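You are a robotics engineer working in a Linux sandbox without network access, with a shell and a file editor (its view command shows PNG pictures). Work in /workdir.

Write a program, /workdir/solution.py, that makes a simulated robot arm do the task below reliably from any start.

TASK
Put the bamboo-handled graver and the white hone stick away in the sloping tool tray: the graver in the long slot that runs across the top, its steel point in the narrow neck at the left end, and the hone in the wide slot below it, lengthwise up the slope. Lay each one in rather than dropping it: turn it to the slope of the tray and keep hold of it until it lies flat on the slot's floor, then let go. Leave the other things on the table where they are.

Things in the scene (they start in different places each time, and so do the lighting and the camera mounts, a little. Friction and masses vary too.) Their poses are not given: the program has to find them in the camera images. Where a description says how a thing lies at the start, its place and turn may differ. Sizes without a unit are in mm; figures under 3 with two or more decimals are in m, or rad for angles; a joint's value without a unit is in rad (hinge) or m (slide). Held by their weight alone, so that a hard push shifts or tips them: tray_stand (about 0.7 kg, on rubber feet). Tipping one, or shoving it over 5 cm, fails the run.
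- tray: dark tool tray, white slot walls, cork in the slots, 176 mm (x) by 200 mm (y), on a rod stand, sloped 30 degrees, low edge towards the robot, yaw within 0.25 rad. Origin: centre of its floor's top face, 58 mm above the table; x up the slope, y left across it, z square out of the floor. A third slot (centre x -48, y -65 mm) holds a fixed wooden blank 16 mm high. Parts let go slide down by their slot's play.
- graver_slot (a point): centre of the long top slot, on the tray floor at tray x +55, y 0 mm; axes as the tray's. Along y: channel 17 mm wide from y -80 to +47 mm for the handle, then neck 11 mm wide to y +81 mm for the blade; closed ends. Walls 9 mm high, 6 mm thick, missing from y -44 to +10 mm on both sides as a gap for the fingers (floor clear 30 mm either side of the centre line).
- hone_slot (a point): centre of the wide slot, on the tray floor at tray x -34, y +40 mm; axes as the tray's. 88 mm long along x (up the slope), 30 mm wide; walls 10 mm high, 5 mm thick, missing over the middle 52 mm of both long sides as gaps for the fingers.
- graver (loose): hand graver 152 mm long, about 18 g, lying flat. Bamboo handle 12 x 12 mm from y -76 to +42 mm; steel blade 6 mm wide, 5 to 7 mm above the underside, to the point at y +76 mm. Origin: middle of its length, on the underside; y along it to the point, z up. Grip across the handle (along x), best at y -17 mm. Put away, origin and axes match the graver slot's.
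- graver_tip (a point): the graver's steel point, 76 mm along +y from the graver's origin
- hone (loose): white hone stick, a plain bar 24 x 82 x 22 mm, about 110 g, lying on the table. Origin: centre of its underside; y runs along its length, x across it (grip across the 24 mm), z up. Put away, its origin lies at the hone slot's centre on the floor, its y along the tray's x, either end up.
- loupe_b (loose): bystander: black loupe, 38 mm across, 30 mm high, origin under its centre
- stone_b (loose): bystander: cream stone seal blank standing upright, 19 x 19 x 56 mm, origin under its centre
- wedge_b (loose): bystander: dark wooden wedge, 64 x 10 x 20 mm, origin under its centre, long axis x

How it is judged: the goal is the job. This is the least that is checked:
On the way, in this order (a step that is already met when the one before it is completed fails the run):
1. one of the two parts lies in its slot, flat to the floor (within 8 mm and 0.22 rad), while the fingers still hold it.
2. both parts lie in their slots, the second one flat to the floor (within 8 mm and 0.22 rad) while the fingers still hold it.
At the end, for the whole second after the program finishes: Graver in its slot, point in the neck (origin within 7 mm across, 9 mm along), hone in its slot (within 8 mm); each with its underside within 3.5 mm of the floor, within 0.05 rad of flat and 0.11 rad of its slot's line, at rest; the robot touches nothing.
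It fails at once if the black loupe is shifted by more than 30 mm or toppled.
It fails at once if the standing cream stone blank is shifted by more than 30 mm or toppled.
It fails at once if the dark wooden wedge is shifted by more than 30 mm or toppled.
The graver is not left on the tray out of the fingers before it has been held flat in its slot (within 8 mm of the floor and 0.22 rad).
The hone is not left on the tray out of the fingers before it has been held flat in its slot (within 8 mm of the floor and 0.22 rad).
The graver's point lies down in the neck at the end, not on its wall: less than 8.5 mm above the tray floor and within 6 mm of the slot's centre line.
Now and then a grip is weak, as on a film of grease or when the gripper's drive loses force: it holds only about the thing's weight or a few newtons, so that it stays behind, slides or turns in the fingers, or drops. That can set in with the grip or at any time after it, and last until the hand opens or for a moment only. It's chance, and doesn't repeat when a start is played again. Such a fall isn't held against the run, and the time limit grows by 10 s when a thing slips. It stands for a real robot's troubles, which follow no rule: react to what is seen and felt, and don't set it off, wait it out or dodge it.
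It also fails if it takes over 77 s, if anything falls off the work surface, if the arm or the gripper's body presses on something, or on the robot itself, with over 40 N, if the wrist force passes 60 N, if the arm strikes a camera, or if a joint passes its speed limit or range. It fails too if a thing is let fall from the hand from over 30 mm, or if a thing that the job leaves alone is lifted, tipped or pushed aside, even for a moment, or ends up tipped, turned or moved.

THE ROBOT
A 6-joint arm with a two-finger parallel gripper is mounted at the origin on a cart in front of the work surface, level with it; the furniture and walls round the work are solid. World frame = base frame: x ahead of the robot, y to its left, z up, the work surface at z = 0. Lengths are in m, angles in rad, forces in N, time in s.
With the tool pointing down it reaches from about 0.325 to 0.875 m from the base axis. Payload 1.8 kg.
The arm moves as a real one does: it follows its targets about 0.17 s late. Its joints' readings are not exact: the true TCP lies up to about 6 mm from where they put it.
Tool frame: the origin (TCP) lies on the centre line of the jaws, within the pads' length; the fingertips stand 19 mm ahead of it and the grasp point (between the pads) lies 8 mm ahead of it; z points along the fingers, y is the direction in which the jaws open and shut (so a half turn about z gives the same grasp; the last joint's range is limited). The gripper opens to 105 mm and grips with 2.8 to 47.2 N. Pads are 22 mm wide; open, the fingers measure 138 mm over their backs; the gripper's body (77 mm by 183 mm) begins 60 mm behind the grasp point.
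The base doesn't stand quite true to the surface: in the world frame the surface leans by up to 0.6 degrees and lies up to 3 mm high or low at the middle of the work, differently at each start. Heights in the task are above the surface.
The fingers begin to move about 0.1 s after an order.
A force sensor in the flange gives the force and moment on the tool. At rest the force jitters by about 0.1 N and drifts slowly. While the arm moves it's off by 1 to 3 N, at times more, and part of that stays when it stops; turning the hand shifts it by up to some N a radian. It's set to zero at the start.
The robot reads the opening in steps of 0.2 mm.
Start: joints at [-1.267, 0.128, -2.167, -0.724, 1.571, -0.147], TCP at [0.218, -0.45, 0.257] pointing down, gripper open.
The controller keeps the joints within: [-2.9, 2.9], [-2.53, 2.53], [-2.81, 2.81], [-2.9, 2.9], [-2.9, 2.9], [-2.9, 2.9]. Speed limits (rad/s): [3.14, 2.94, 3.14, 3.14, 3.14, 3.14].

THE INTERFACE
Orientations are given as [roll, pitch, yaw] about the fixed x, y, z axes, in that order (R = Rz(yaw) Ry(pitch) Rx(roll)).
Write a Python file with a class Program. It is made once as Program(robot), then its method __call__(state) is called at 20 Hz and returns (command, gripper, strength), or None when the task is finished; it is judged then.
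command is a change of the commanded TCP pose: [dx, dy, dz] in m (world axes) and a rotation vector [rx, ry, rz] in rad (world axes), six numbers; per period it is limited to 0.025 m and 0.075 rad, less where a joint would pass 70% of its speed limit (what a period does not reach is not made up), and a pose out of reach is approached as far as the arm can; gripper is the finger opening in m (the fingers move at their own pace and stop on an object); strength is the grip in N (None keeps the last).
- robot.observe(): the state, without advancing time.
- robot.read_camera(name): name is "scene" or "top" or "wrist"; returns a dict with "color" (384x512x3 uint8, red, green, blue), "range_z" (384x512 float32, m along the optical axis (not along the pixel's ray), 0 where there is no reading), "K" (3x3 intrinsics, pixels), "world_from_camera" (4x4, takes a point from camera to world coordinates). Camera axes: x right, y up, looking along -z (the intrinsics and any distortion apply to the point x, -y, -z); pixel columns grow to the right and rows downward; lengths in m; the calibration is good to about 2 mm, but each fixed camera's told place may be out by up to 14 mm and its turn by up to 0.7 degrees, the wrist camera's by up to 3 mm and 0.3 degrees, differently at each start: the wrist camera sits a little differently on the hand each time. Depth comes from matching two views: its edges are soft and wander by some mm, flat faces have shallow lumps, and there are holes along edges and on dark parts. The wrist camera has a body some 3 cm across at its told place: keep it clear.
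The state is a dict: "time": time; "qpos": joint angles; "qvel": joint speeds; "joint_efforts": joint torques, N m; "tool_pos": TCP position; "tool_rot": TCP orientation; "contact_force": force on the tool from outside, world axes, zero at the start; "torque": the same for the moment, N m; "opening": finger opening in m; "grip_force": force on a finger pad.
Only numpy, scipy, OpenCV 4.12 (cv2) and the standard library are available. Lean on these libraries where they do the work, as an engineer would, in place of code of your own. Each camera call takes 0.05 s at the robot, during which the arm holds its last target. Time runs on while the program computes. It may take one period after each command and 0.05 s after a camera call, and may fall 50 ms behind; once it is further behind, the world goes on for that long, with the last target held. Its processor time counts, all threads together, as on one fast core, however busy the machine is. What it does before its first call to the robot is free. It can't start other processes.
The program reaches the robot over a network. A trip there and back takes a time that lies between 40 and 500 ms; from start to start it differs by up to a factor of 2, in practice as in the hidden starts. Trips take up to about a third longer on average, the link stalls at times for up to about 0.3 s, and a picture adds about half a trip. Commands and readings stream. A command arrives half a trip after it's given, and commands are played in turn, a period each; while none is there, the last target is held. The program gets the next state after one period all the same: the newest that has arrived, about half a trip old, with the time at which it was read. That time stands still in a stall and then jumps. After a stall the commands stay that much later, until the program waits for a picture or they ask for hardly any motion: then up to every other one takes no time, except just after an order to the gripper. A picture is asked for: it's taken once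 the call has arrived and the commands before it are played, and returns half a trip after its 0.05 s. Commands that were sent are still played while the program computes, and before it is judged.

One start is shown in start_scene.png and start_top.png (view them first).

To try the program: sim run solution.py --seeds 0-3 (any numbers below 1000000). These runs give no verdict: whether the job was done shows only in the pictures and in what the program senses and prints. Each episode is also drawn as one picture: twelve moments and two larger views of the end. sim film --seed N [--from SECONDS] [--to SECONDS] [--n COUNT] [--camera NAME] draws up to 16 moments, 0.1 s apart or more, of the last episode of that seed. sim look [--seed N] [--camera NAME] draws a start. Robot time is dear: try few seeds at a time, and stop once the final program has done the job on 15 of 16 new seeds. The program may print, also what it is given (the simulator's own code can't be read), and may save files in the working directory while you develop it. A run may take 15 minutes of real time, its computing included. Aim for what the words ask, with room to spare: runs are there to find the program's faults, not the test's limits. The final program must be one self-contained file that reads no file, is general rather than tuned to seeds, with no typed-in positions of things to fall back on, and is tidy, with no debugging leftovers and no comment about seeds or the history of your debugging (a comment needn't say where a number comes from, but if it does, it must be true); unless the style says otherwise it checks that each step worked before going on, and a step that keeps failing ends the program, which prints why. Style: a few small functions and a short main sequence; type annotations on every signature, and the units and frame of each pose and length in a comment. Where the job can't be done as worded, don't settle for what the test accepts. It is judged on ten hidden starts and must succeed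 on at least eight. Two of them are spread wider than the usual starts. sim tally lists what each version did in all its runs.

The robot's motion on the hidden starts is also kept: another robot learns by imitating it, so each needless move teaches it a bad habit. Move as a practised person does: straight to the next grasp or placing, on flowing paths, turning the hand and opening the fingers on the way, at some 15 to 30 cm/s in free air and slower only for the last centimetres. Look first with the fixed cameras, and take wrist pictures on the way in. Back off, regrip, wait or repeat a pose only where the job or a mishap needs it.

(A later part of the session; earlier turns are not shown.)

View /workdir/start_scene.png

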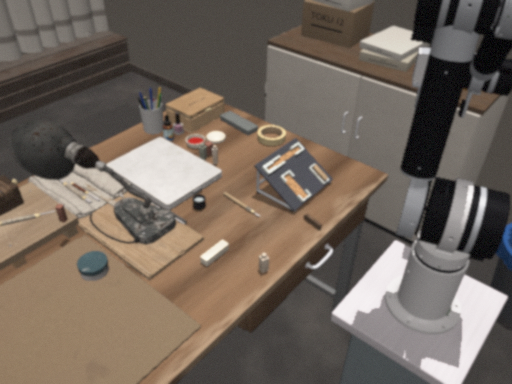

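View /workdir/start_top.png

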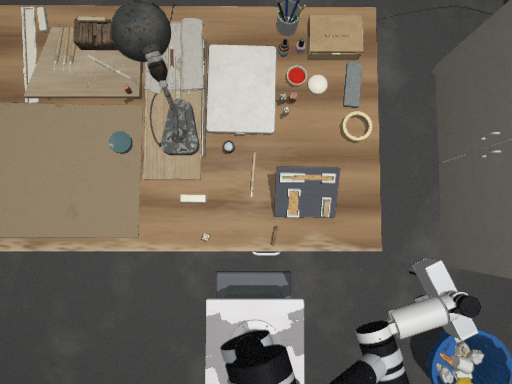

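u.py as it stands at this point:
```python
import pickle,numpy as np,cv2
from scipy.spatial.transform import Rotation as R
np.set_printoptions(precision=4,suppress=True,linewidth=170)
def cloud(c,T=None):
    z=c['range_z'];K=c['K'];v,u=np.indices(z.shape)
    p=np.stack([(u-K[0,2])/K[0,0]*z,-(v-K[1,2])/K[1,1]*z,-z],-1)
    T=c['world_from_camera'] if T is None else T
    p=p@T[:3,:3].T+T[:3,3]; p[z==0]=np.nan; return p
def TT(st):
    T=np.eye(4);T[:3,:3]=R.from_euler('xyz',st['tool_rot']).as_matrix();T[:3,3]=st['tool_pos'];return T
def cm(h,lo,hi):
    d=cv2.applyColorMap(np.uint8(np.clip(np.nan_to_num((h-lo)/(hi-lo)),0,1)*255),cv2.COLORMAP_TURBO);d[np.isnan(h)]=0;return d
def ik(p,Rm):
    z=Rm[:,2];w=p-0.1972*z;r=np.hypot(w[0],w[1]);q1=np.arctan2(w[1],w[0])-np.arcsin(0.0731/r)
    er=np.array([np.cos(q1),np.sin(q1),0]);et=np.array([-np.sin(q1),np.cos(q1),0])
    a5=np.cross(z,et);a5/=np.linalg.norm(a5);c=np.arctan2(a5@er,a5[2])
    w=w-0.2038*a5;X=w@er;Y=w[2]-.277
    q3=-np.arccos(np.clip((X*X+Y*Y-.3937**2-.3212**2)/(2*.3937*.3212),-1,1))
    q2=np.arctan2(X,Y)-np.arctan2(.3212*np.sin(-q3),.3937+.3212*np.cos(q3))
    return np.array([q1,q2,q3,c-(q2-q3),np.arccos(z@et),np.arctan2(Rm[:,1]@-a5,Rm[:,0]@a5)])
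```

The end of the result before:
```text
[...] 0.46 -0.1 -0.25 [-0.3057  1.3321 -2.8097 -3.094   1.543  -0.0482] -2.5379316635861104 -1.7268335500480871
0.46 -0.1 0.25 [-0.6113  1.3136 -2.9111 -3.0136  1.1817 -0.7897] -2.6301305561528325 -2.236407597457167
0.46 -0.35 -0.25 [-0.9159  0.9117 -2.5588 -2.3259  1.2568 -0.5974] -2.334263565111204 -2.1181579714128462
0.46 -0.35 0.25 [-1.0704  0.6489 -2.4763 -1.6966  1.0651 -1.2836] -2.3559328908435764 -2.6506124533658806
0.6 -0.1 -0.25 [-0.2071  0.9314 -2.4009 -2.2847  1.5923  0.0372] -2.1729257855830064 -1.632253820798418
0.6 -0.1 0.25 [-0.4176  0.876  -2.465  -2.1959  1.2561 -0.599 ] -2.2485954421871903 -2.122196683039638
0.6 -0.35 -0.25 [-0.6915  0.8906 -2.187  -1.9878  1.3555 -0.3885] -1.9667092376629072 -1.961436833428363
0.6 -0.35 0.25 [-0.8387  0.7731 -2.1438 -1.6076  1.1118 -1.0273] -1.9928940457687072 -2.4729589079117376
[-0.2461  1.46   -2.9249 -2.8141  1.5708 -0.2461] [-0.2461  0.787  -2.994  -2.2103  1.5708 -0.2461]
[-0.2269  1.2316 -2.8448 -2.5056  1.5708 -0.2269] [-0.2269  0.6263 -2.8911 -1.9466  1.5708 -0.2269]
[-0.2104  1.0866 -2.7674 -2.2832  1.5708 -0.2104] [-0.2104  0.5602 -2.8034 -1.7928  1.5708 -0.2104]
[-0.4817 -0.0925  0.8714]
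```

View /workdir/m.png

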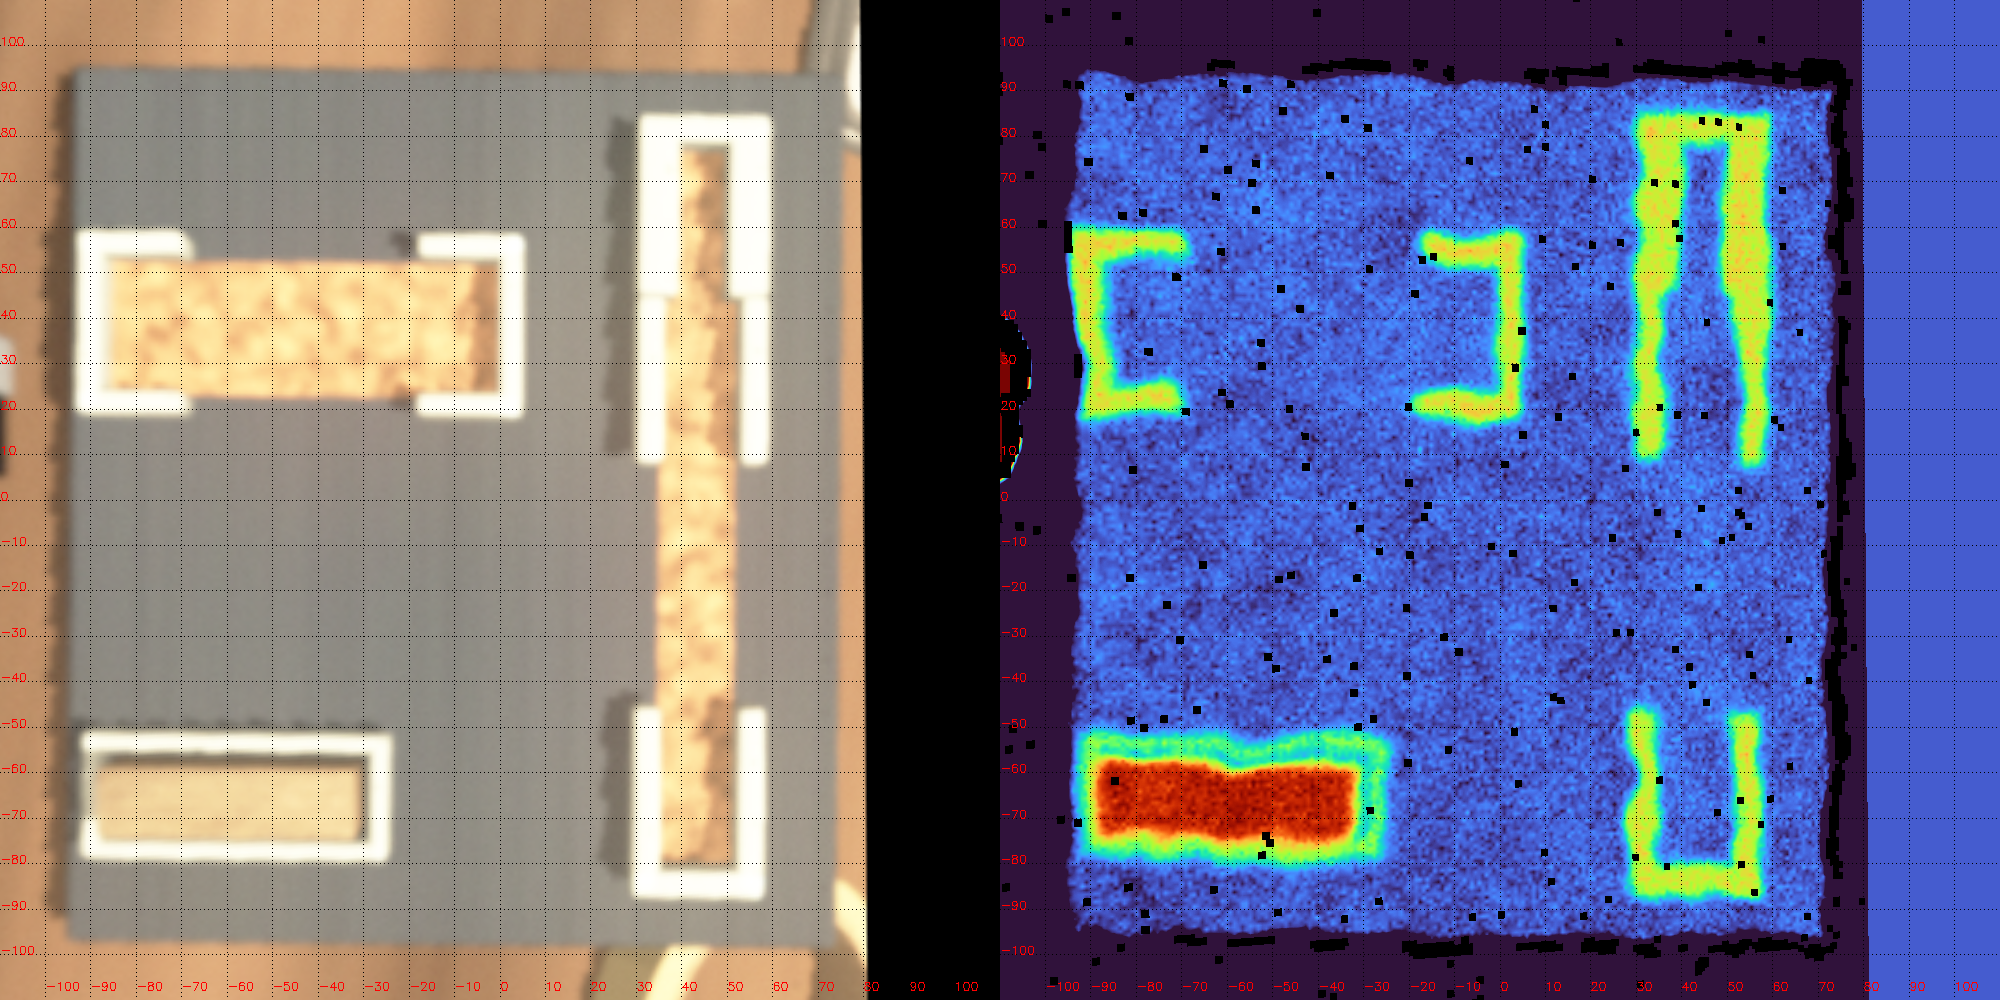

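```bash
cd /workdir; cat > solution.py <<'E'
"""Put the graver and the hone away in the sloping tool tray.

The top camera says roughly where things are. A wrist picture on the way in to each grasp and
each placing measures them, and one on the way out checks the result.

Lengths are in m, angles in rad, forces in N and times in s unless marked. A pose is a 4x4
matrix, in the world frame unless marked. Frames:
  hand: the tool frame (z along the fingers, y the way the jaws open, x towards the camera).
  part: origin in the middle of the underside, x along the part (to the graver's point), z up.
  tray: origin in the middle of the floor, x up the slope, y left, z out of the floor.
"""
from __future__ import annotations

from dataclasses import dataclass
from itertools import product
from typing import Any, Callable, Generator, Iterable, Sequence

import cv2
import numpy as np
from scipy.ndimage import convolve1d, map_coordinates
from scipy.optimize import least_squares
from scipy.spatial.transform import Rotation
from scipy.stats import siegelslopes

cv2.setNumThreads(1)

Array = np.ndarray
State = dict[str, Any]
Command = tuple[Array, float, float]
Steps = Generator[Command, None, Any]

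PERIOD = 0.05
FINGERTIP = 0.019  # hand z
FINGER_HALF_WIDTH = 0.011  # hand x
FINGER_THICKNESS = 0.017  # hand y
PAD_ROOT = -0.0266  # hand z of the pads' upper ends
BODY = (0.0385, 0.0915, -0.052)  # hand frame: half sizes in x and y, z of the lower face
LOOK_OPENING = 0.06  # leaves a part in view between the fingers
FIRM_GRIP, SOFT_GRIP = 25.0, 6.0  # the soft grip lets a part yield when it meets the floor
FAST, NEAR, SLOW = 0.28, 0.14, 0.04  # m/s
TURN_RATE, JOINT_RATE = 1.3, 1.9  # rad/s
JOINT_RANGE = np.array([2.88, 2.51, 2.80, 2.88, 2.88, 2.85])  # rad either way
TRAVEL_HEIGHT = 0.12  # world z of fingertips and carried parts; the tray's top edge is lower
INNER_RADIUS = 0.365  # least distance from the base axis for a raised hand pointing down
TRAY_SLOPE, TRAY_HEIGHT = np.pi / 6, 0.058  # world z of the tray's origin
TRAY_HALF = np.array([0.088, 0.100])  # tray x, y
ATTEMPTS = 5


class Mishap(Exception):
    """A step did not work, but the part can be looked for and tried again."""


class Failure(Exception):
    """The job cannot go on."""


# ---------------------------------------------------------------- geometry

def pose(x: float = 0, y: float = 0, z: float = 0,
         roll: float = 0, pitch: float = 0, yaw: float = 0) -> Array:
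    """Pose from a position and angles about the fixed x, y and z axes."""
    matrix = np.eye(4)
    matrix[:3, :3] = Rotation.from_euler("xyz", [roll, pitch, yaw]).as_matrix()
    matrix[:3, 3] = x, y, z
    return matrix


def into(frame: Array, points: Array) -> Array:
    """Points (..., 3) expressed in the frame."""
    return (points - frame[:3, 3]) @ frame[:3, :3]


def out_of(frame: Array, points: Array) -> Array:
    """Points (..., 3) given in the frame, expressed in its parent."""
    return points @ frame[:3, :3].T + frame[:3, 3]


def heading(frame: Array) -> float:
    """Direction of the frame's x axis about its parent's z axis."""
    return float(np.arctan2(frame[1, 0], frame[0, 0]))


def backed(hand: Array, back: float, up: float = 0) -> Array:
    """The hand pose drawn back along the fingers, then raised along world z."""
    return pose(z=up) @ hand @ pose(z=-back)


def raised(hand: Array, height: float) -> Array:
    """The hand pose with its fingertips at least at this world z, and within reach."""
    result = hand.copy()
    result[2, 3] = max(hand[2, 3], height + FINGERTIP)
    result[:2, 3] *= max(1.0, INNER_RADIUS / np.hypot(*hand[:2, 3]))
    return result


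def to_polar(hand: Array) -> Array:
    """Hand pose as radius, azimuth, z, yaw and tilt (x, y); yaw is cut where the last joint ends."""
    x, y, z = hand[:3, 3]
    tilt = Rotation.align_vectors(hand[:3, 2], [0, 0, -1])[0]
    azimuth = np.arctan2(y, x)
    middle = azimuth - 0.2
    yaw = heading(tilt.inv().as_matrix() @ hand[:3, :3])
    yaw = middle + (yaw - middle + np.pi) % (2 * np.pi) - np.pi
    return np.array([np.hypot(x, y), azimuth, z, yaw, *tilt.as_rotvec()[:2]])


def from_polar(polar: Array) -> Array:
    """Hand poses (n, 4, 4) from rows of to_polar."""
    radius, azimuth, z, yaw, tilt_x, tilt_y = polar.T
    zero = np.zeros_like(z)
    turn = (Rotation.from_rotvec(np.c_[tilt_x, tilt_y, zero])
            * Rotation.from_euler("xyz", np.c_[zero + np.pi, zero, yaw]))
    hands = np.tile(np.eye(4), (len(polar), 1, 1))
    hands[:, :3, :3] = turn.as_matrix()
    hands[:, :3, 3] = np.c_[radius * np.cos(azimuth), radius * np.sin(azimuth), z]
    return hands


def joints(hands: Array) -> Array:
    """Joint angles (n, 6) for hand poses (n, 4, 4); link lengths fitted to the arm's readings."""
    shoulder_z, upper, fore, link, side, tool = 0.277, 0.3937, 0.3212, 0.2038, 0.0731, 0.1972
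    x_axis, y_axis, z_axis, tcp = np.moveaxis(hands[:, :3], 2, 0)
    wrist = tcp - tool * z_axis
    base = np.arctan2(wrist[:, 1], wrist[:, 0]) - np.arcsin(side / np.hypot(*wrist[:, :2].T))
    outward = np.c_[np.cos(base), np.sin(base), 0 * base]
    across = np.cross([0, 0, 1], outward)
    axis = np.cross(z_axis, across)
    axis /= np.linalg.norm(axis, axis=1, keepdims=True)
    reach, rise = np.vecdot(wrist - link * axis, outward), (wrist - link * axis)[:, 2] - shoulder_z
    elbow = np.arccos(np.clip((reach**2 + rise**2 - upper**2 - fore**2) / (2 * upper * fore), -1, 1))
    shoulder = np.arctan2(reach, rise) - np.arctan2(fore * np.sin(elbow), upper + fore * np.cos(elbow))
    bend = np.arctan2(np.vecdot(axis, outward), axis[:, 2]) - shoulder - elbow
    return np.c_[base, shoulder, -elbow, bend, np.arccos(-np.vecdot(z_axis, across)),
                 np.arctan2(-np.vecdot(y_axis, axis), np.vecdot(x_axis, axis))]


def reachable(*hands: Array) -> bool:
    """Whether all these hand poses keep the joints within range."""
    return bool((np.abs(joints(np.array(hands))) < JOINT_RANGE).all())


def trajectory(start: Array, legs: Sequence[tuple[Array, float]]) -> Array:
    """Hand poses, one per period, through the legs' (end pose, m/s), with the corners rounded."""
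    knots, times = [to_polar(start)], [0.0]
    for end, speed in legs:
        polar = np.linspace(knots[-1], to_polar(end), 9)
        hands = from_polar(polar)
        durations = np.max([np.linalg.norm(np.diff(hands[:, :3, 3], axis=0), axis=1) / speed,
                            np.linalg.norm(np.diff(polar[:, 3:], axis=0), axis=1) / TURN_RATE,
                            np.abs(np.diff(joints(hands), axis=0)).max(axis=1) / JOINT_RATE], axis=0)
        knots.extend(polar[1:])
        times.extend(times[-1] + np.cumsum(durations + 1e-6))
    window = np.hanning(9)[1:-1]
    ticks = PERIOD * np.arange(-2, np.ceil(times[-1] / PERIOD) + 4)
    polar = np.array([np.interp(ticks, times, column) for column in np.transpose(knots)]).T
    return from_polar(convolve1d(polar, window / window.sum(), axis=0, mode="nearest"))


# ---------------------------------------------------------------- models

class Outline:
    """A thing seen from above, drawn from boxes (x0, x1, y0, y1 in mm, share of full height)."""
    CELL = 0.0005

    def __init__(self, boxes: Iterable[tuple[float, ...]], rim: float) -> None:
        boxes = np.array(list(boxes), float)
        self.half = int((np.hypot(boxes[:, :2], np.abs(boxes[:, 2:4]).max()).max() / 1000 + rim) / self.CELL)
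        mm = np.arange(-self.half, self.half + 1) * self.CELL * 1000
        sharp = np.zeros((len(mm), len(mm)), np.float32)
        for x0, x1, y0, y1, share in boxes:
            cover = np.outer(np.clip(np.minimum(mm - y0, y1 - mm) * 2 + 0.5, 0, 1),
                             np.clip(np.minimum(mm - x0, x1 - mm) * 2 + 0.5, 0, 1))
            sharp = np.maximum(sharp, share * cover.astype(np.float32))
        self.image = cv2.GaussianBlur(sharp, (0, 0), 2)
        self.distance = cv2.distanceTransform(np.uint8(sharp == 0), cv2.DIST_L2, 3) * self.CELL
        self.rim = np.float32((self.distance > 0.002) & (self.distance < rim))

    def sample(self, layer: Array, xy: Array) -> Array:
        """A layer (image or distance) at points (n, 2) of the thing's frame."""
        return map_coordinates(layer, xy.T[::-1] / self.CELL + self.half, order=1, mode="nearest")

    def kernel(self, cell: float) -> Array:
        """Filter on a grid of this cell size: mean inside the outline less mean on its rim."""
        size = 2 * round(self.half * self.CELL / cell) + 1
        weights = cv2.GaussianBlur(self.image / self.image.sum() - self.rim / self.rim.sum(),
                                   (0, 0), 0.3 * cell / self.CELL)
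        scale = self.CELL / cell
        shrink = np.c_[np.eye(2) * scale, np.full(2, size // 2 - self.half * scale)]
        return cv2.warpAffine(weights, shrink, (size, size)) / scale**2


@dataclass(frozen=True, eq=False)
class Part:
    name: str
    outline: Outline  # part frame
    body: tuple[float, float]  # part x of the ends of the full-height body
    width: float
    top: float  # part z of the top as the depth camera sees it
    grip_x: float  # part x at which it is gripped
    tip_gap: float  # part z of the fingertips when it is gripped
    slot: Array  # pose of the part when put away, tray frame
    reversible: bool


GRAVER = Part("graver", Outline([(-76, 46, -5.2, 5.2, 1), (46, 74, -2.3, 2.3, 0.55)], 0.011),
              (-0.076, 0.045), 0.012, 0.011, -0.017, 0.0035, pose(0.055, yaw=np.pi / 2), False)
HONE = Part("hone", Outline([(-41, 41, -12, 12, 1)], 0.011),
            (-0.041, 0.041), 0.024, 0.022, 0.0, 0.006, pose(-0.034, 0.040), True)
WALL_HEIGHT = 0.009
WALLS = Outline([
    (40.5, 46.5, -86, -44, 1), (63.5, 69.5, -86, -44, 1), (40.5, 69.5, -86, -80, 1),
    (40.5, 46.5, 10, 87, 1), (63.5, 69.5, 10, 87, 1), (40.5, 69.5, 81, 87, 1),
    (40.5, 49.5, 47, 87, 1), (60.5, 69.5, 47, 87, 1),
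    (-83, -78, 20, 60, 1), (-83, -60, 20, 25, 1), (-83, -60, 55, 60, 1),
    (10, 15, 20, 60, 1), (-8, 15, 20, 25, 1), (-8, 15, 55, 60, 1),
    (-82, -14, -79, -51, 0.8), (-78, -20, -73, -57, 1)], 0.009)
TRAY_POINTS = np.array([(x, y, WALL_HEIGHT if abs(x) < 0.075 and abs(y) < 0.095 else 0.0)  # tray frame
                        for x, y in product(*np.linspace(-TRAY_HALF, TRAY_HALF, 25).T)])


# ---------------------------------------------------------------- vision

@dataclass
class View:
    eye: Array  # camera position, world
    points: Array  # (n, 3) surface points, world, without the hand and what it holds
    hand: Array  # hand pose when the picture was taken
    near: Array  # (m, 3) points of the hand and what it holds, hand frame


def unproject(picture: dict[str, Array], depth: Array, step: int = 1) -> Array:
    """Camera-frame points (rows, columns, 3) of every step-th pixel; NaN without a reading."""
    (fx, _, cx), (_, fy, cy), _ = picture["K"]
    row, column = np.indices(depth.shape)[:, ::step, ::step]
    z = np.where(depth > 0, depth, np.nan)[::step, ::step]
    return np.dstack([(column - cx) / fx * z, (cy - row) / fy * z, -z])


def mount_error(picture: dict[str, Array], mount: Array, opening: float) -> Array:
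    """Hand-frame shift that puts the open fingers, as the wrist camera sees them, where they are."""
    points = out_of(mount, unproject(picture, picture["range_z"])).reshape(-1, 3)
    points = points[(points[:, 2] < FINGERTIP) & (np.abs(points[:, 1]) > opening / 2 - 0.008)]
    shift = np.zeros(3)
    for _ in range(3):
        x, y, z = (points + shift).T
        outside, alongside = np.abs(y) - opening / 2, (z > -0.02) & (z < 0.008)
        front = alongside & (y < 0) & (outside > 0.003) & (outside < 0.012) & (x > 0.006)
        faces = alongside & (np.abs(x) < 0.005) & (outside < 0.009)
        roots = (np.abs(z - PAD_ROOT) < 0.006) & (np.abs(x) < 0.008) & (outside > 0.005) & (outside < 0.008)
        shift += (FINGER_HALF_WIDTH - np.median(x[front]),
                  -(np.median(y[faces & (y < 0)]) + np.median(y[faces & (y > 0)])) / 2,
                  PAD_ROOT - np.median(z[roots]))
    return shift if np.linalg.norm(shift) < 0.008 else np.zeros(3)


def levelled(frame: Array, points: Array, band: float) -> Array:
    """The frame moved onto the main plane among the points within this band of its x-y plane."""
    local = into(frame, points)
    local = local[np.abs(local[:, 2]) < band][::3]
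    if len(local) < 200:
        return frame
    design, plane = np.c_[local[:, :2], np.ones(len(local))], np.array([0, 0, np.median(local[:, 2])])
    for share in (70, 60, 60, 60):
        miss = np.abs(local[:, 2] - design @ plane)
        keep = miss <= np.percentile(miss, share)
        plane = np.linalg.lstsq(design[keep], local[keep, 2], rcond=None)[0]
    return frame @ pose(z=plane[2], roll=np.arctan(plane[1]), pitch=-np.arctan(plane[0]))


def on_plane(frame: Array, eye: Array, points: Array, height: float) -> Array:
    """Where the lines of sight to the points cross the frame's plane z = height: (n, 2), that frame."""
    eye, points = into(frame, eye), into(frame, points)
    return eye[:2] + (points - eye)[:, :2] * ((height - eye[2]) / (points - eye)[:, 2:])


def match(outline: Outline, xy: Array, evidence: Array, cell: float, reach: float,
          angles: Array) -> tuple[Array, float]:
    """Best pose of the outline within reach of the origin, and its score (1 at best).

    xy (n, 2) are samples, and evidence says from 0 to 1 how much each looks like the thing.
    """
    kernel = outline.kernel(cell)
    half, steps = len(kernel) // 2, int(reach / cell)
    size = 2 * (half + steps) + 1
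    index = np.rint(xy / cell).astype(int) + half + steps
    keep = ((index >= 0) & (index < size)).all(axis=1)
    total, count = (cv2.GaussianBlur(np.float32(np.bincount(index[keep] @ [1, size], weights, size**2))
                                     .reshape(size, size), (3, 3), 0.5) for weights in (evidence[keep], None))
    grid = (total + 0.003) / (count + 0.01)
    best = (-np.inf, 0.0, (0, 0))
    for angle in angles:
        turned = cv2.warpAffine(kernel, cv2.getRotationMatrix2D((half, half), -np.degrees(angle), 1), kernel.shape)
        _, score, _, place = cv2.minMaxLoc(cv2.matchTemplate(grid, turned, cv2.TM_CCORR))
        best = max(best, (score, angle, place))
    return pose(*(np.array(best[2]) - steps) * cell, yaw=best[1]), best[0]


def refine(outline: Outline, frame: Array, eye: Array, points: Array, top: float) -> tuple[Array, float]:
    """The frame slid and turned in its plane to fit the outline to the heights, and the misfit."""
    xy = on_plane(frame, eye, points, 0.75 * top)
    share = np.clip(into(frame, points)[:, 2] / top, 0, 1)
    keep = outline.sample(outline.distance, xy) < 0.005
    xy, share = xy[keep], share[keep]

    def misfit(change: Array) -> Array:
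        frame_change = pose(change[0] / 1000, change[1] / 1000, yaw=change[2] / 50)
        return outline.sample(outline.image, (xy - frame_change[:2, 3]) @ frame_change[:2, :2]) - share

    fit = least_squares(misfit, np.zeros(3), loss="soft_l1", f_scale=0.3, ftol=1e-4, max_nfev=15)
    return frame @ pose(fit.x[0] / 1000, fit.x[1] / 1000, yaw=fit.x[2] / 50), fit.cost / max(len(xy), 1)


def top_line(x: Array, z: Array) -> tuple[float, float]:
    """Slope and intercept of the upper surface in a side view (x, z) of a strip of points."""
    bins = np.rint(x / 0.004)
    full = [b for b in np.unique(bins) if (bins == b).sum() >= 3]
    if len(full) < 4:
        raise Mishap("too little of the part is in view")
    line = siegelslopes([np.median(z[bins == b]) for b in full], [np.mean(x[bins == b]) for b in full])
    return float(line.slope), float(line.intercept)


def brightness(colour: Array, width: int, contrast: float) -> Array:
    """From 0 to 1, how much paler each pixel is than its surroundings this many pixels across."""
    blue = np.log(np.float32(colour[..., 2]) + 10)
    disc = cv2.getStructuringElement(cv2.MORPH_ELLIPSE, (width, width))
    return np.clip(cv2.morphologyEx(blue, cv2.MORPH_TOPHAT, disc) / contrast, 0, 1)


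def survey(picture: dict[str, Array]) -> tuple[Array, dict[Part, Array]]:
    """Rough poses of the tray and of the parts from a picture by the top camera."""
    camera, colour = picture["world_from_camera"], picture["color"]
    eye = camera[:3, 3]
    sights = out_of(camera, unproject(picture, np.ones_like(picture["range_z"])))
    points = out_of(camera, unproject(picture, cv2.medianBlur(picture["range_z"], 5)))
    centre = pose(0.55)  # the middle of the arm's reach
    work = (np.abs(points - centre[:3, 3]) < (0.27, 0.55, 0.15)).all(axis=2)
    table = levelled(np.eye(4), points[work], 0.04)
    height = into(table, points)[..., 2]
    along, across = np.gradient(cv2.blur(np.float32(np.nan_to_num(height)), (7, 7)))
    pixel = eye[2] / picture["K"][0, 0]
    sloped = work & (np.abs(np.hypot(along, across) / pixel - np.tan(TRAY_SLOPE)) < 0.25) & (height > 0.015)
    middle = cv2.minMaxLoc(cv2.GaussianBlur(np.float32(sloped), (0, 0), 0.05 / pixel))[3]
    rough = on_plane(np.eye(4), eye, sights[middle[::-1]][None], TRAY_HEIGHT)[0]

    thin, broad, sights = brightness(colour, 7, 0.25)[work], brightness(colour, 13, 0.7)[work], sights[work]
    walls, fits = brightness(colour, 7, 0.5)[work], []
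    for yaw in np.linspace(-0.36, 0.36, 13):
        frame = pose(*rough, TRAY_HEIGHT, pitch=-TRAY_SLOPE, yaw=yaw)
        shift, score = match(WALLS, on_plane(frame, eye, sights, WALL_HEIGHT), walls, 0.003, 0.06, [0.0])
        fits.append((score, yaw, (frame @ shift)[:3, 3]))
    score, yaw, origin = max(fits, key=lambda fit: fit[0])
    if score < 0.2:
        raise Failure("the top camera does not show the tray")
    tray = pose(*on_plane(np.eye(4), eye, origin[None], TRAY_HEIGHT)[0], TRAY_HEIGHT, pitch=-TRAY_SLOPE, yaw=yaw)

    free = (np.abs(on_plane(tray, eye, sights, 0)) > TRAY_HALF).any(axis=1)
    parts = {}
    for part, evidence, highest in ((HONE, broad, 0.035), (GRAVER, thin, 0.014)):
        xy = on_plane(centre, eye, sights, part.top)
        evidence = evidence * (free & (height[work] < highest))
        found, score = match(part.outline, xy, evidence, 0.004, 0.45, np.arange(0, np.pi, np.pi / 36))
        if score < 0.25:
            raise Failure(f"the top camera does not show the {part.name}")
        local = (xy - found[:2, 3]) @ found[:2, :2]
        free &= part.outline.sample(part.outline.distance, local) > 0.008
        if not part.reversible:
            found = found @ steel_end(local, np.float32(colour[work]))
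        parts[part] = centre @ found
    return tray, parts


def steel_end(xy: Array, colour: Array) -> Array:
    """Change of the graver's pose that points it at the paler end of its samples (xy in its frame)."""
    paleness = colour[:, 2] / (colour[:, 0] + 1)
    strip = np.abs(xy[:, 1]) < 0.006
    ahead, behind = (np.sort(paleness[strip & (np.abs(xy[:, 0] - x) < 0.035)])[-8:].mean() for x in (0.05, -0.08))
    return np.eye(4) if ahead >= behind else pose(sum(GRAVER.body), yaw=np.pi)


def fit_tray(view: View, guess: Array) -> Array | None:
    """The tray's pose from its floor and walls in a wrist view, or None if they are not there."""
    frame = levelled(guess, view.points[(np.abs(into(guess, view.points)[:, :2]) < TRAY_HALF - 0.01).all(axis=1)], 0.025)
    local = into(frame, view.points)
    keep = (np.abs(local[:, 2] - 0.008) < 0.011) & (np.abs(local[:, :2]) < TRAY_HALF + 0.03).all(axis=1)
    shift, score = match(WALLS, local[keep, :2], np.clip(local[keep, 2] / WALL_HEIGHT, 0, 1),
                         0.002, 0.035, np.linspace(-0.09, 0.09, 7))
    if score < 0.25:
        return None
    return refine(WALLS, frame @ shift, view.eye, view.points[keep], WALL_HEIGHT)[0]


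def find_part(view: View, part: Part, tray: Array, guess: Array | None) -> Array | None:
    """Pose of a part lying on the table or the tray, near the guess or anywhere in a wrist view."""
    table = levelled(np.eye(4), view.points, 0.012)
    local = into(tray, view.points)
    over_tray = (np.abs(local[:, :2]) < TRAY_HALF + 0.003).all(axis=1) & (local[:, 2] > -0.006)
    height = np.where(over_tray, local[:, 2], into(table, view.points)[:, 2])
    wall = over_tray & (WALLS.sample(WALLS.distance, local[:, :2]) < 0.002) & (height < WALL_HEIGHT + 0.003)
    points, height = view.points[~wall], height[~wall]
    evidence = np.clip(height / part.top, 0, 1) * (height < part.top + 0.022)
    if guess is None:
        centre, reach, angles = pose(*view.hand[:2, 3]), 0.25, np.arange(0, np.pi, np.pi / 30)
    else:
        centre, reach, angles = pose(*guess[:2, 3], yaw=heading(guess)), 0.06, np.linspace(-0.2, 0.2, 7)
    shift, score = match(part.outline, into(centre, points)[:, :2], evidence, 0.0025, reach, angles)
    if score < 0.5:
        return None

    flat = centre @ shift
    x, y, z = into(flat, points).T
    on_top = (np.abs(y) < part.width / 2) & (x > part.body[0]) & (x < part.body[1]) & (evidence > 0.75)
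    middle = points[on_top].mean(axis=0)
    support = tray if over_tray[~wall][on_top].mean() > 0.7 else table
    frame = support @ pose(*into(support, middle)[:2], yaw=heading(np.linalg.inv(support) @ flat))
    frame = frame @ pose(-sum(part.body) / 2)
    points = points[np.linalg.norm(points - middle, axis=1) < 0.11]
    frame = settle_on(frame, part, points, part.width / 2)
    turns = [np.eye(4)] if part.reversible else [np.eye(4), pose(sum(part.body), yaw=np.pi)]
    frame = min((refine(part.outline, frame @ turn, view.eye, points, part.top) for turn in turns),
                key=lambda fit: fit[1])[0]
    return settle_on(frame, part, points, part.width / 4)


def settle_on(frame: Array, part: Part, points: Array, half_width: float) -> Array:
    """The part's pose raised and pitched so that its top passes through the points along it."""
    x, y, z = into(frame, points).T
    strip = ((np.abs(y) < half_width) & (x > part.body[0] + 0.005) & (x < part.body[1] - 0.005)
             & (z > 0.6 * part.top) & (z < part.top + 0.03))
    slope, height = top_line(x[strip], z[strip])
    return frame @ pose(z=height, pitch=-np.arctan(slope)) @ pose(z=-part.top)


def find_held(view: View, part: Part, expected: Array) -> Array:
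    """Pose of the held part in the hand frame. The jaws leave it free only to slide and pitch."""
    x, y, z = view.near.T
    strip = (np.abs(y) < part.width / 4) & (x > FINGER_HALF_WIDTH + 0.003) & (z > -0.06)
    sense = np.sign(expected[0, 0])  # +1 if the part's x runs towards the camera's side
    end = part.body[int(sense > 0)]
    along = strip & (x < out_of(expected, np.array([end, 0, part.top]))[0] - 0.005)
    slope, depth = top_line(x[along], z[along])
    top = pose(z=depth, pitch=-np.arctan(slope)) @ pose(roll=np.pi)
    x, _, z = into(top, view.near[strip]).T
    seen_end = np.percentile(x[np.abs(z) < 0.3 * part.top], 99)
    return top @ pose(seen_end, z=-part.top, yaw=0 if sense > 0 else np.pi) @ pose(-end)


# ---------------------------------------------------------------- grasp choice

@dataclass
class Grasp:
    hand: Array  # hand pose at the part
    held: Array  # pose of the part, hand frame
    opening: float


def room(hand: Array, opening: float, obstacles: Array) -> float:
    """Least gap between the obstacle points and the fingers or body coming down to this pose."""
    local = into(hand, obstacles)
    local[:, :2] = np.abs(local[:, :2])
    fingers = (FINGER_HALF_WIDTH, opening / 2 + FINGER_THICKNESS, FINGERTIP)
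    return float(min((local - box).max(axis=1).min(initial=np.inf) for box in (fingers, BODY)))


def hover_over(hand: Array) -> Array:
    """Hand pose from which to look at a slot, given the hand pose with the part in it."""
    return backed(hand, 0.015, 0.035)


def choose_grasp(part: Part, lying: Array, tray: Array, seen: Array, start: Array) -> Grasp:
    """The plainest grasp with room for the hand from which the arm can also lay the part in."""
    obstacles = np.vstack([seen, out_of(tray, TRAY_POINTS)])
    x, y, z = into(lying, obstacles).T
    own = (np.abs(y) < part.width / 2 + 0.006) & (z < part.top + 0.005)
    obstacles = obstacles[~own & (z > 0.005) & (np.hypot(x, y) < 0.14)]

    def grip(flip: float, shift: float, lean: float, spare: float) -> Grasp:
        gap = part.tip_gap + FINGER_HALF_WIDTH * abs(np.sin(lean))
        in_part = pose(part.grip_x + shift, 0, gap, np.pi, lean, flip) @ pose(z=-FINGERTIP)
        held = np.linalg.inv(pose(yaw=flip if part.reversible else 0) @ in_part)
        return Grasp(lying @ in_part, held, part.width + spare)

    def turning(flip: float) -> float:
        grasp = grip(flip, 0, 0, 0)
        route = (start, grasp.hand, tray @ part.slot @ np.linalg.inv(grasp.held))
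        return float(np.abs(np.diff([to_polar(hand)[3] for hand in route])) @ (0.7, 1))

    best, most_room = None, -np.inf
    for lean, flip, shift, spare in product((0, 0.15, -0.15, 0.3, -0.3), sorted((0, np.pi), key=turning),
                                            (0, 0.008, -0.008), (0.02, 0.011)):
        grasp = grip(flip, shift, lean, spare)
        laid = tray @ part.slot @ np.linalg.inv(grasp.held)
        gap = room(grasp.hand, grasp.opening, obstacles)
        if gap > most_room and reachable(grasp.hand, laid, hover_over(laid)):
            best, most_room = grasp, gap
            if gap > 0.005:
                break
    if best is None:
        raise Failure(f"the {part.name} or its slot is out of reach")
    return best


# ---------------------------------------------------------------- robot

class Arm:
    """Streams poses and gripper orders, and takes wrist views."""

    def __init__(self, robot: Any) -> None:
        self.robot = robot
        self.state: State = robot.observe()
        self.target = self.hand()  # the commanded hand pose
        self.opening, self.strength = self.state["opening"], FIRM_GRIP
        picture = robot.read_camera("wrist")
        self.told_mount = np.linalg.inv(self.target) @ picture["world_from_camera"]  # hand frame
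        self.mount = pose(*mount_error(picture, self.told_mount, self.opening)) @ self.told_mount

    def hand(self) -> Array:
        """The hand pose as last read."""
        return pose(*self.state["tool_pos"], *self.state["tool_rot"])

    def holds(self, part: Part) -> bool:
        """Whether the fingers are closed on something as wide as the part."""
        return abs(self.state["opening"] - part.width) < 0.004

    def look(self) -> View:
        picture = self.robot.read_camera("wrist")
        hand = picture["world_from_camera"] @ np.linalg.inv(self.told_mount)
        points = out_of(self.mount, unproject(picture, cv2.medianBlur(picture["range_z"], 3), 2))
        near = points[..., 2] < FINGERTIP + 0.014
        beyond = np.isfinite(points[..., 2]) & ~cv2.dilate(np.uint8(near), np.ones((7, 7))).astype(bool)
        return View((hand @ self.mount)[:3, 3], out_of(hand, points[beyond]), hand, points[near])

    def step(self, hand: Array) -> Command:
        """The command that makes this hand pose the target."""
        turn = Rotation.from_matrix(hand[:3, :3] @ self.target[:3, :3].T).as_rotvec()
        change, self.target = np.r_[hand[:3, 3] - self.target[:3, 3], turn], hand
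        return change, self.opening, self.strength

    def move(self, *legs: tuple[Array, float], watch: Callable[[], None] = lambda: None) -> Steps:
        """Pass through the legs' (hand pose, m/s); watch is called every period and may raise."""
        for hand in trajectory(self.target, legs):
            yield self.step(hand)
            watch()

    def wait(self, done: Callable[[], bool], timeout: float) -> Steps:
        """Hold still until done; returns whether that came in time."""
        deadline = self.state["time"] + timeout
        while not done():
            if self.state["time"] > deadline:
                return False
            yield self.step(self.target)
        return True

    def arrive(self, tolerance: float, timeout: float = 1.0) -> Steps:
        """Hold still until the hand has caught up with its target."""
        return (yield from self.wait(
            lambda: np.linalg.norm(self.state["tool_pos"] - self.target[:3, 3]) < tolerance, timeout))

    def release(self, part: Part, opening: float) -> Steps:
        """Open the fingers until they are off the part."""
        self.opening = opening
        if not (yield from self.wait(lambda: self.state["opening"] > part.width + 0.004, 2.0)):
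            raise Failure("the fingers do not open")


# ---------------------------------------------------------------- the job

class Job:
    """What is known of the scene, and the steps of putting a part away."""

    def __init__(self, robot: Any) -> None:
        self.tray, self.parts = survey(robot.read_camera("top"))
        self.arm = Arm(robot)
        self.surveyed_only = True  # the top camera's offset is still in all poses

    def run(self) -> Steps:
        for part in (GRAVER, HONE):
            for _ in range(ATTEMPTS):
                try:
                    grasp = yield from self.approach(part)
                    yield from self.pick(part, grasp)
                    held = yield from self.carry(part, grasp)
                    yield from self.lay_in(part, held)
                    yield from self.let_go(part)
                    break
                except Mishap as mishap:
                    print(f"{part.name}: {mishap}")
                    yield from self.recover(part)
            else:
                raise Failure(f"the {part.name} was not put away in {ATTEMPTS} attempts")

    def approach(self, part: Part) -> Steps:
        """Come over the part and measure it; returns the grasp."""
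        arm, guess = self.arm, self.parts[part]
        grasp = choose_grasp(part, guess, self.tray, np.empty((0, 3)), arm.target)
        arm.opening = LOOK_OPENING
        yield from arm.move((raised(backed(grasp.hand, 0.015, 0.06), TRAVEL_HEIGHT), FAST))
        view = arm.look()
        lying = find_part(view, part, self.tray, guess)
        if lying is None:
            raise Mishap("it is not where it was expected")
        if self.surveyed_only:
            offset = pose(*(lying[:2, 3] - guess[:2, 3]))
            self.tray, self.surveyed_only = offset @ self.tray, False
            self.parts = {other: offset @ place for other, place in self.parts.items()}
        self.parts[part] = lying
        return choose_grasp(part, lying, self.tray, view.points, arm.target)

    def pick(self, part: Part, grasp: Grasp) -> Steps:
        """Come down on the part and close the fingers on it."""
        arm = self.arm
        arm.opening, arm.strength = grasp.opening, FIRM_GRIP
        yield from arm.move((backed(grasp.hand, 0.055), FAST), (backed(grasp.hand, 0.012), NEAR), (grasp.hand, SLOW))
        yield from arm.arrive(0.003)
        arm.opening = 0.0
        if not (yield from arm.wait(lambda: arm.holds(part) and arm.state["grip_force"] > FIRM_GRIP / 2, 1.2)):
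            raise Mishap("the fingers got no firm hold")

    def watch_hold(self, part: Part) -> None:
        if not self.arm.holds(part):
            raise Mishap("it slipped out of the fingers")

    def carry(self, part: Part, grasp: Grasp) -> Steps:
        """Bring the part over its slot and measure both; returns the part's pose in the hand frame."""
        arm = self.arm
        clear = backed(grasp.hand, 0.02)
        hover = hover_over(self.tray @ part.slot @ np.linalg.inv(grasp.held))
        yield from arm.move((clear, NEAR), (raised(clear, TRAVEL_HEIGHT), FAST), (hover, FAST),
                            watch=lambda: self.watch_hold(part))
        view = arm.look()
        tray = fit_tray(view, self.tray)
        if tray is None:
            raise Mishap("the slot is not in view")
        self.tray = tray
        return find_held(view, part, grasp.held)

    def lay_in(self, part: Part, held: Array) -> Steps:
        """Lower the part into its slot until the floor is felt."""
        arm = self.arm
        slot = self.tray @ part.slot

        def above(height: float) -> Array:
            return slot @ pose(z=height) @ np.linalg.inv(held)

        yield from arm.move((above(0.013), NEAR), watch=lambda: self.watch_hold(part))
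        arm.strength = SOFT_GRIP
        yield from arm.arrive(0.004)
        free = arm.state["contact_force"]
        for depth in (0.0008, 0.0018, 0.0028):
            yield from arm.move((above(-depth), SLOW), watch=lambda: self.watch_hold(part))
            if (yield from arm.wait(lambda: (arm.state["contact_force"] - free) @ slot[:3, 2] > 2.0, 0.7)):
                break
        self.parts[part] = slot

    def let_go(self, part: Part) -> Steps:
        """Open, draw back and check that the part lies in its slot."""
        arm = self.arm
        yield from arm.release(part, part.width + 0.014)
        yield from arm.move((backed(arm.target, 0.015), NEAR), (backed(arm.target, 0.02, 0.05), FAST))
        view = arm.look()
        lying = find_part(view, part, self.tray, self.parts[part])
        print(part.name, None if lying is None else np.linalg.inv(self.tray @ part.slot) @ lying)

    def recover(self, part: Part) -> Steps:
        raise Failure("no recovery")
        yield


class Program:
    def __init__(self, robot: Any) -> None:
        self.robot = robot
        self.job: Job | None = None
        self.steps = self.main()

    def main(self) -> Steps:
        try:
            self.job = Job(self.robot)
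            yield from self.job.run()
        except Failure as failure:
            print(f"Stopped: {failure}.")

    def __call__(self, state: State) -> Command | None:
        if self.job is not None:
            self.job.arm.state = state
        return next(self.steps, None)
E
cat > t_top.py <<'E'
from u import *
import solution as S,time,glob
om=S.match;sc=[]
def m(*a):
    r=om(*a);sc.append(r[1]);return r
S.match=m
ims=[]
def draw(im,c,F,pts,col):
    C=np.diag([1,-1,-1,1])@np.linalg.inv(c['world_from_camera'])@F;p=S.out_of(C,np.array(pts))@c['K'].T;p=(p[:,:2]/p[:,2:]-[120,90]+.5)*1.5
    cv2.polylines(im,[np.int32(p*16)],False,col,1,cv2.LINE_AA,4)
import sys
for f in sorted(glob.glob(sys.argv[1] if len(sys.argv)>1 else 'data/a*.pkl'))[-24:]:
    d=pickle.load(open(f,'rb'))
    if isinstance(d,dict): c=d['pics'][0][1];p=None
    else: st,p=d;c=p['top']
    sc.clear();t=time.process_time()
    tray,parts=S.survey(c);t=time.process_time()-t
    print(f,'%.2fs'%t,np.round([max(sc[:13])]+sc[13:],2),tray[:2,3],round(S.heading(tray),2),end=' ')
    if p: print(S.mount_error(p['wrist'],np.linalg.inv(TT(st))@p['wrist']['world_from_camera'],st['opening'])*1000,end='')
    print()
    im=cv2.resize(c['color'][90:270,120:420,::-1],None,fx=1.5,fy=1.5)
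    draw(im,c,tray,[(-.088,-.1,0),(.088,-.1,0),(.088,.1,0),(-.088,.1,0),(-.088,-.1,0)],(0,255,0))
    draw(im,c,parts[S.GRAVER],[(-.076,.015,.01),(.05,.015,.01),(.09,0,.01),(.05,-.015,.01),(-.076,-.015,.01)],(0,0,255))
    draw(im,c,parts[S.HONE],[(-.045,.018,.02),(.045,.018,.02),(.045,-.018,.02),(-.045,-.018,.02),(-.045,.018,.02)],(255,0,0))
    ims.append(im)
ims+=[ims[0]*0]*(-len(ims)%4)
cv2.imwrite('m.png',np.vstack([np.hstack(ims[i:i+4]) for i in range(0,len(ims),4)]))
E
python3 t_top.py
```

View /workdir/m.png

```text
Traceback (most recent call last):
  File "/workdir/t_top.py", line 17, in <module>
    tray,parts=S.survey(c);t=time.process_time()-t
               ~~~~~~~~^^^
  File "/workdir/solution.py", line 351, in survey
    shift, score = match(WALLS, on_plane(frame, eye, sights, WALL_HEIGHT), walls, 0.003, 0.06, [0.0])
                   ~~~~~^^^^^^^^^^^^^^^^^^^^^^^^^^^^^^^^^^^^^^^^^^^^^^^^^^^^^^^^^^^^^^^^^^^^^^^^^^^^^
  File "/workdir/t_top.py", line 5, in m
    r=om(*a);sc.append(r[1]);return r
  File "/workdir/solution.py", line 294, in match
    _, score, _, place = cv2.minMaxLoc(cv2.matchTemplate(grid, turned, cv2.TM_CCORR))
                                       ~~~~~~~~~~~~~~~~~^^^^^^^^^^^^^^^^^^^^^^^^^^^^
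cv2.error: OpenCV(4.12.0) /io/opencv/modules/imgproc/src/templmatch.cpp:1168: error: (-215:Assertion failed) (depth == CV_8U || depth == CV_32F) && type == _templ.type() && _img.dims() <= 2 in function 'matchTemplate'
```

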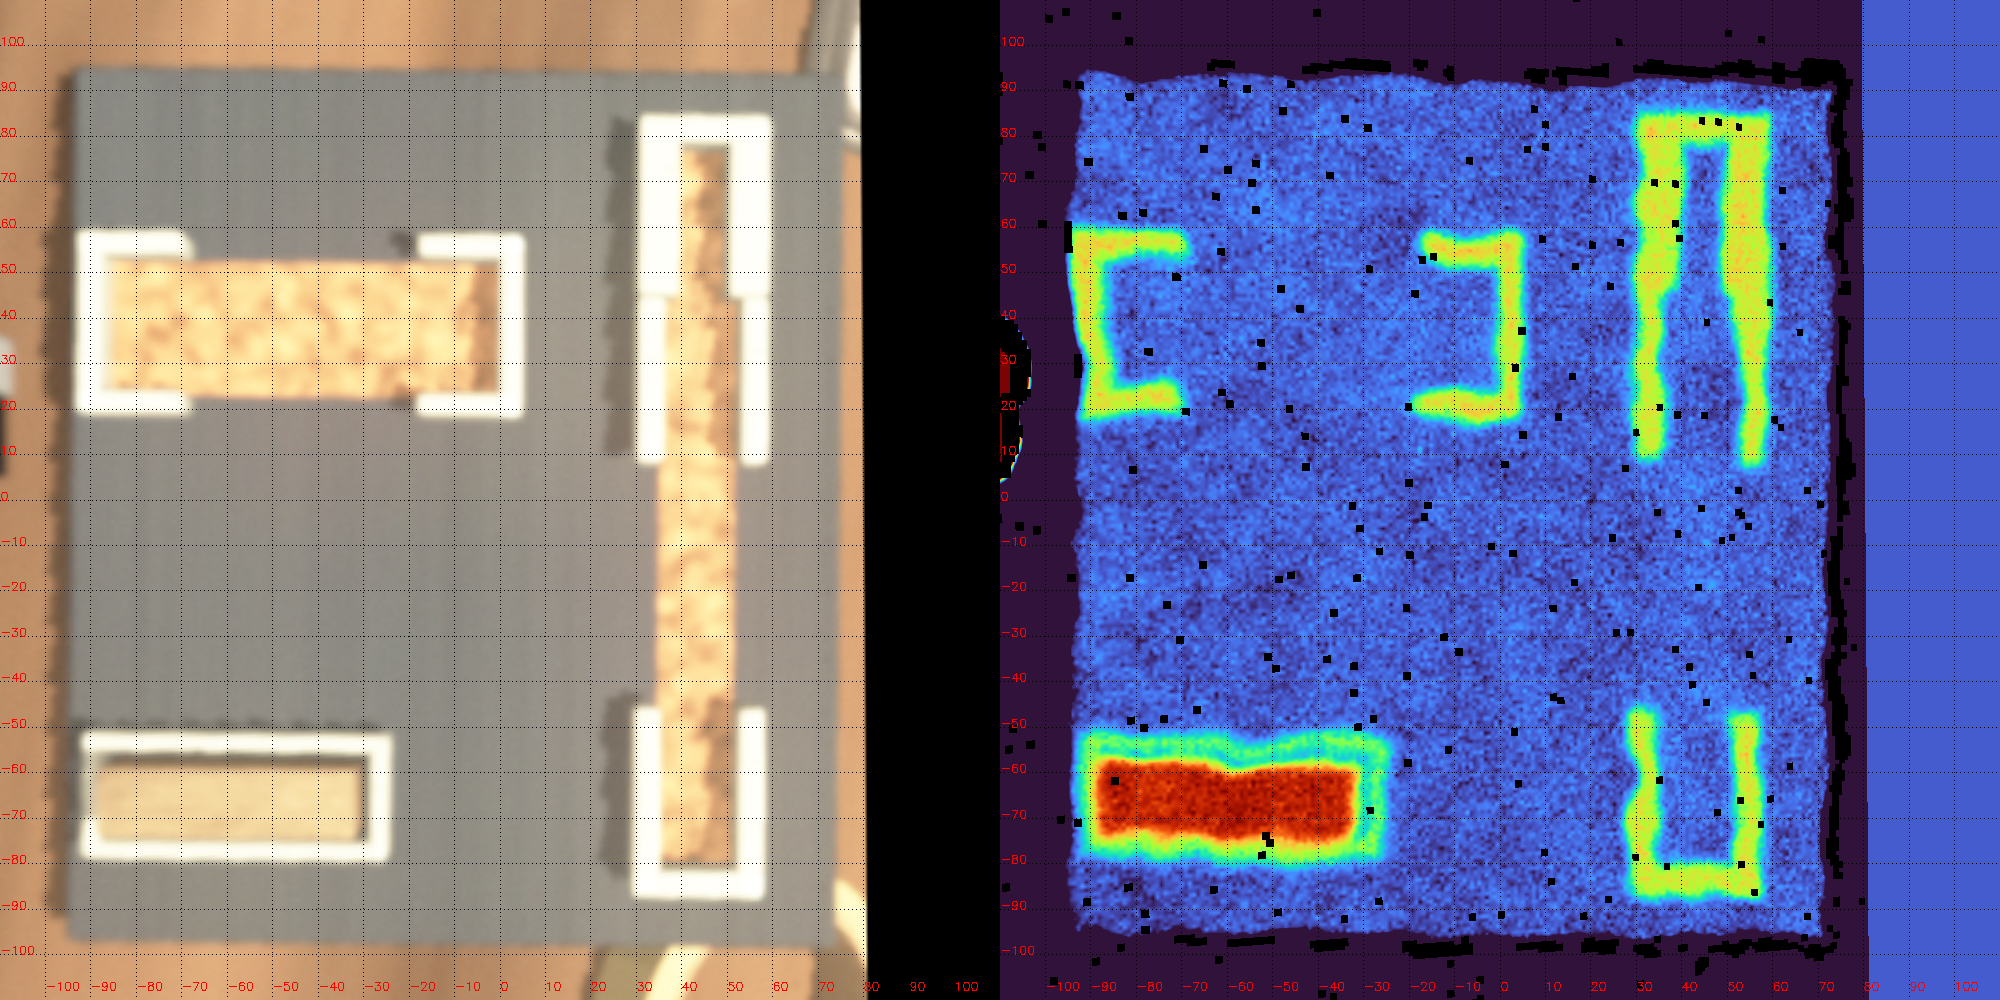

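```bash
cd /workdir; sed -i 's/sharp = np.maximum(sharp, share \* cover.astype(np.float32))/sharp = np.maximum(sharp, np.float32(share * cover))/' solution.py; python3 t_top.py
```

View /workdir/m.png

```text
data/a0.pkl 0.18s [0.52 0.79 0.56] [ 0.5683 -0.2686] -0.24 [ 3.4365 -2.6499  2.1276]
data/a1.pkl 0.15s [0.46 0.69 0.56] [ 0.5637 -0.1948] 0.18 [2.6311 0.6933 2.256 ]
data/a10.pkl 0.15s [0.5  0.77 0.5 ] [ 0.5116 -0.2502] -0.18 [ 3.2549  0.597  -0.338 ]
data/a11.pkl 0.15s [0.53 0.75 0.58] [ 0.4813 -0.2065] -0.24 [ 3.5623 -1.9456  1.2724]
data/a2.pkl 0.15s [0.49 0.76 0.53] [ 0.4936 -0.1608] -0.24 [ 3.6537 -1.5968  1.0461]
data/a3.pkl 0.15s [0.52 0.78 0.53] [ 0.4774 -0.2229] 0.0 [ 1.2904 -1.206   2.9934]
data/a4.pkl 0.16s [0.55 0.74 0.53] [ 0.4955 -0.0822] -0.24 [ 0.5884 -1.119  -0.1614]
data/a5.pkl 0.15s [0.54 0.74 0.52] [ 0.4987 -0.2111] -0.12 [-0.8341 -1.9411  0.5968]
data/a6.pkl 0.15s [0.55 0.78 0.57] [ 0.5108 -0.1306] -0.06 [ 0.9548 -2.0768  4.4606]
data/a7.pkl 0.15s [0.51 0.75 0.51] [ 0.4564 -0.1887] -0.12 [ 1.889  -0.2196  2.2225]
data/a8.pkl 0.15s [0.51 0.77 0.49] [ 0.4984 -0.1711] 0.12 [ 2.4732 -0.2271  1.6625]
data/a9.pkl 0.15s [0.45 0.64 0.53] [ 0.5839 -0.1973] 0.12 [ 1.5535 -2.5424  2.4412]
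```

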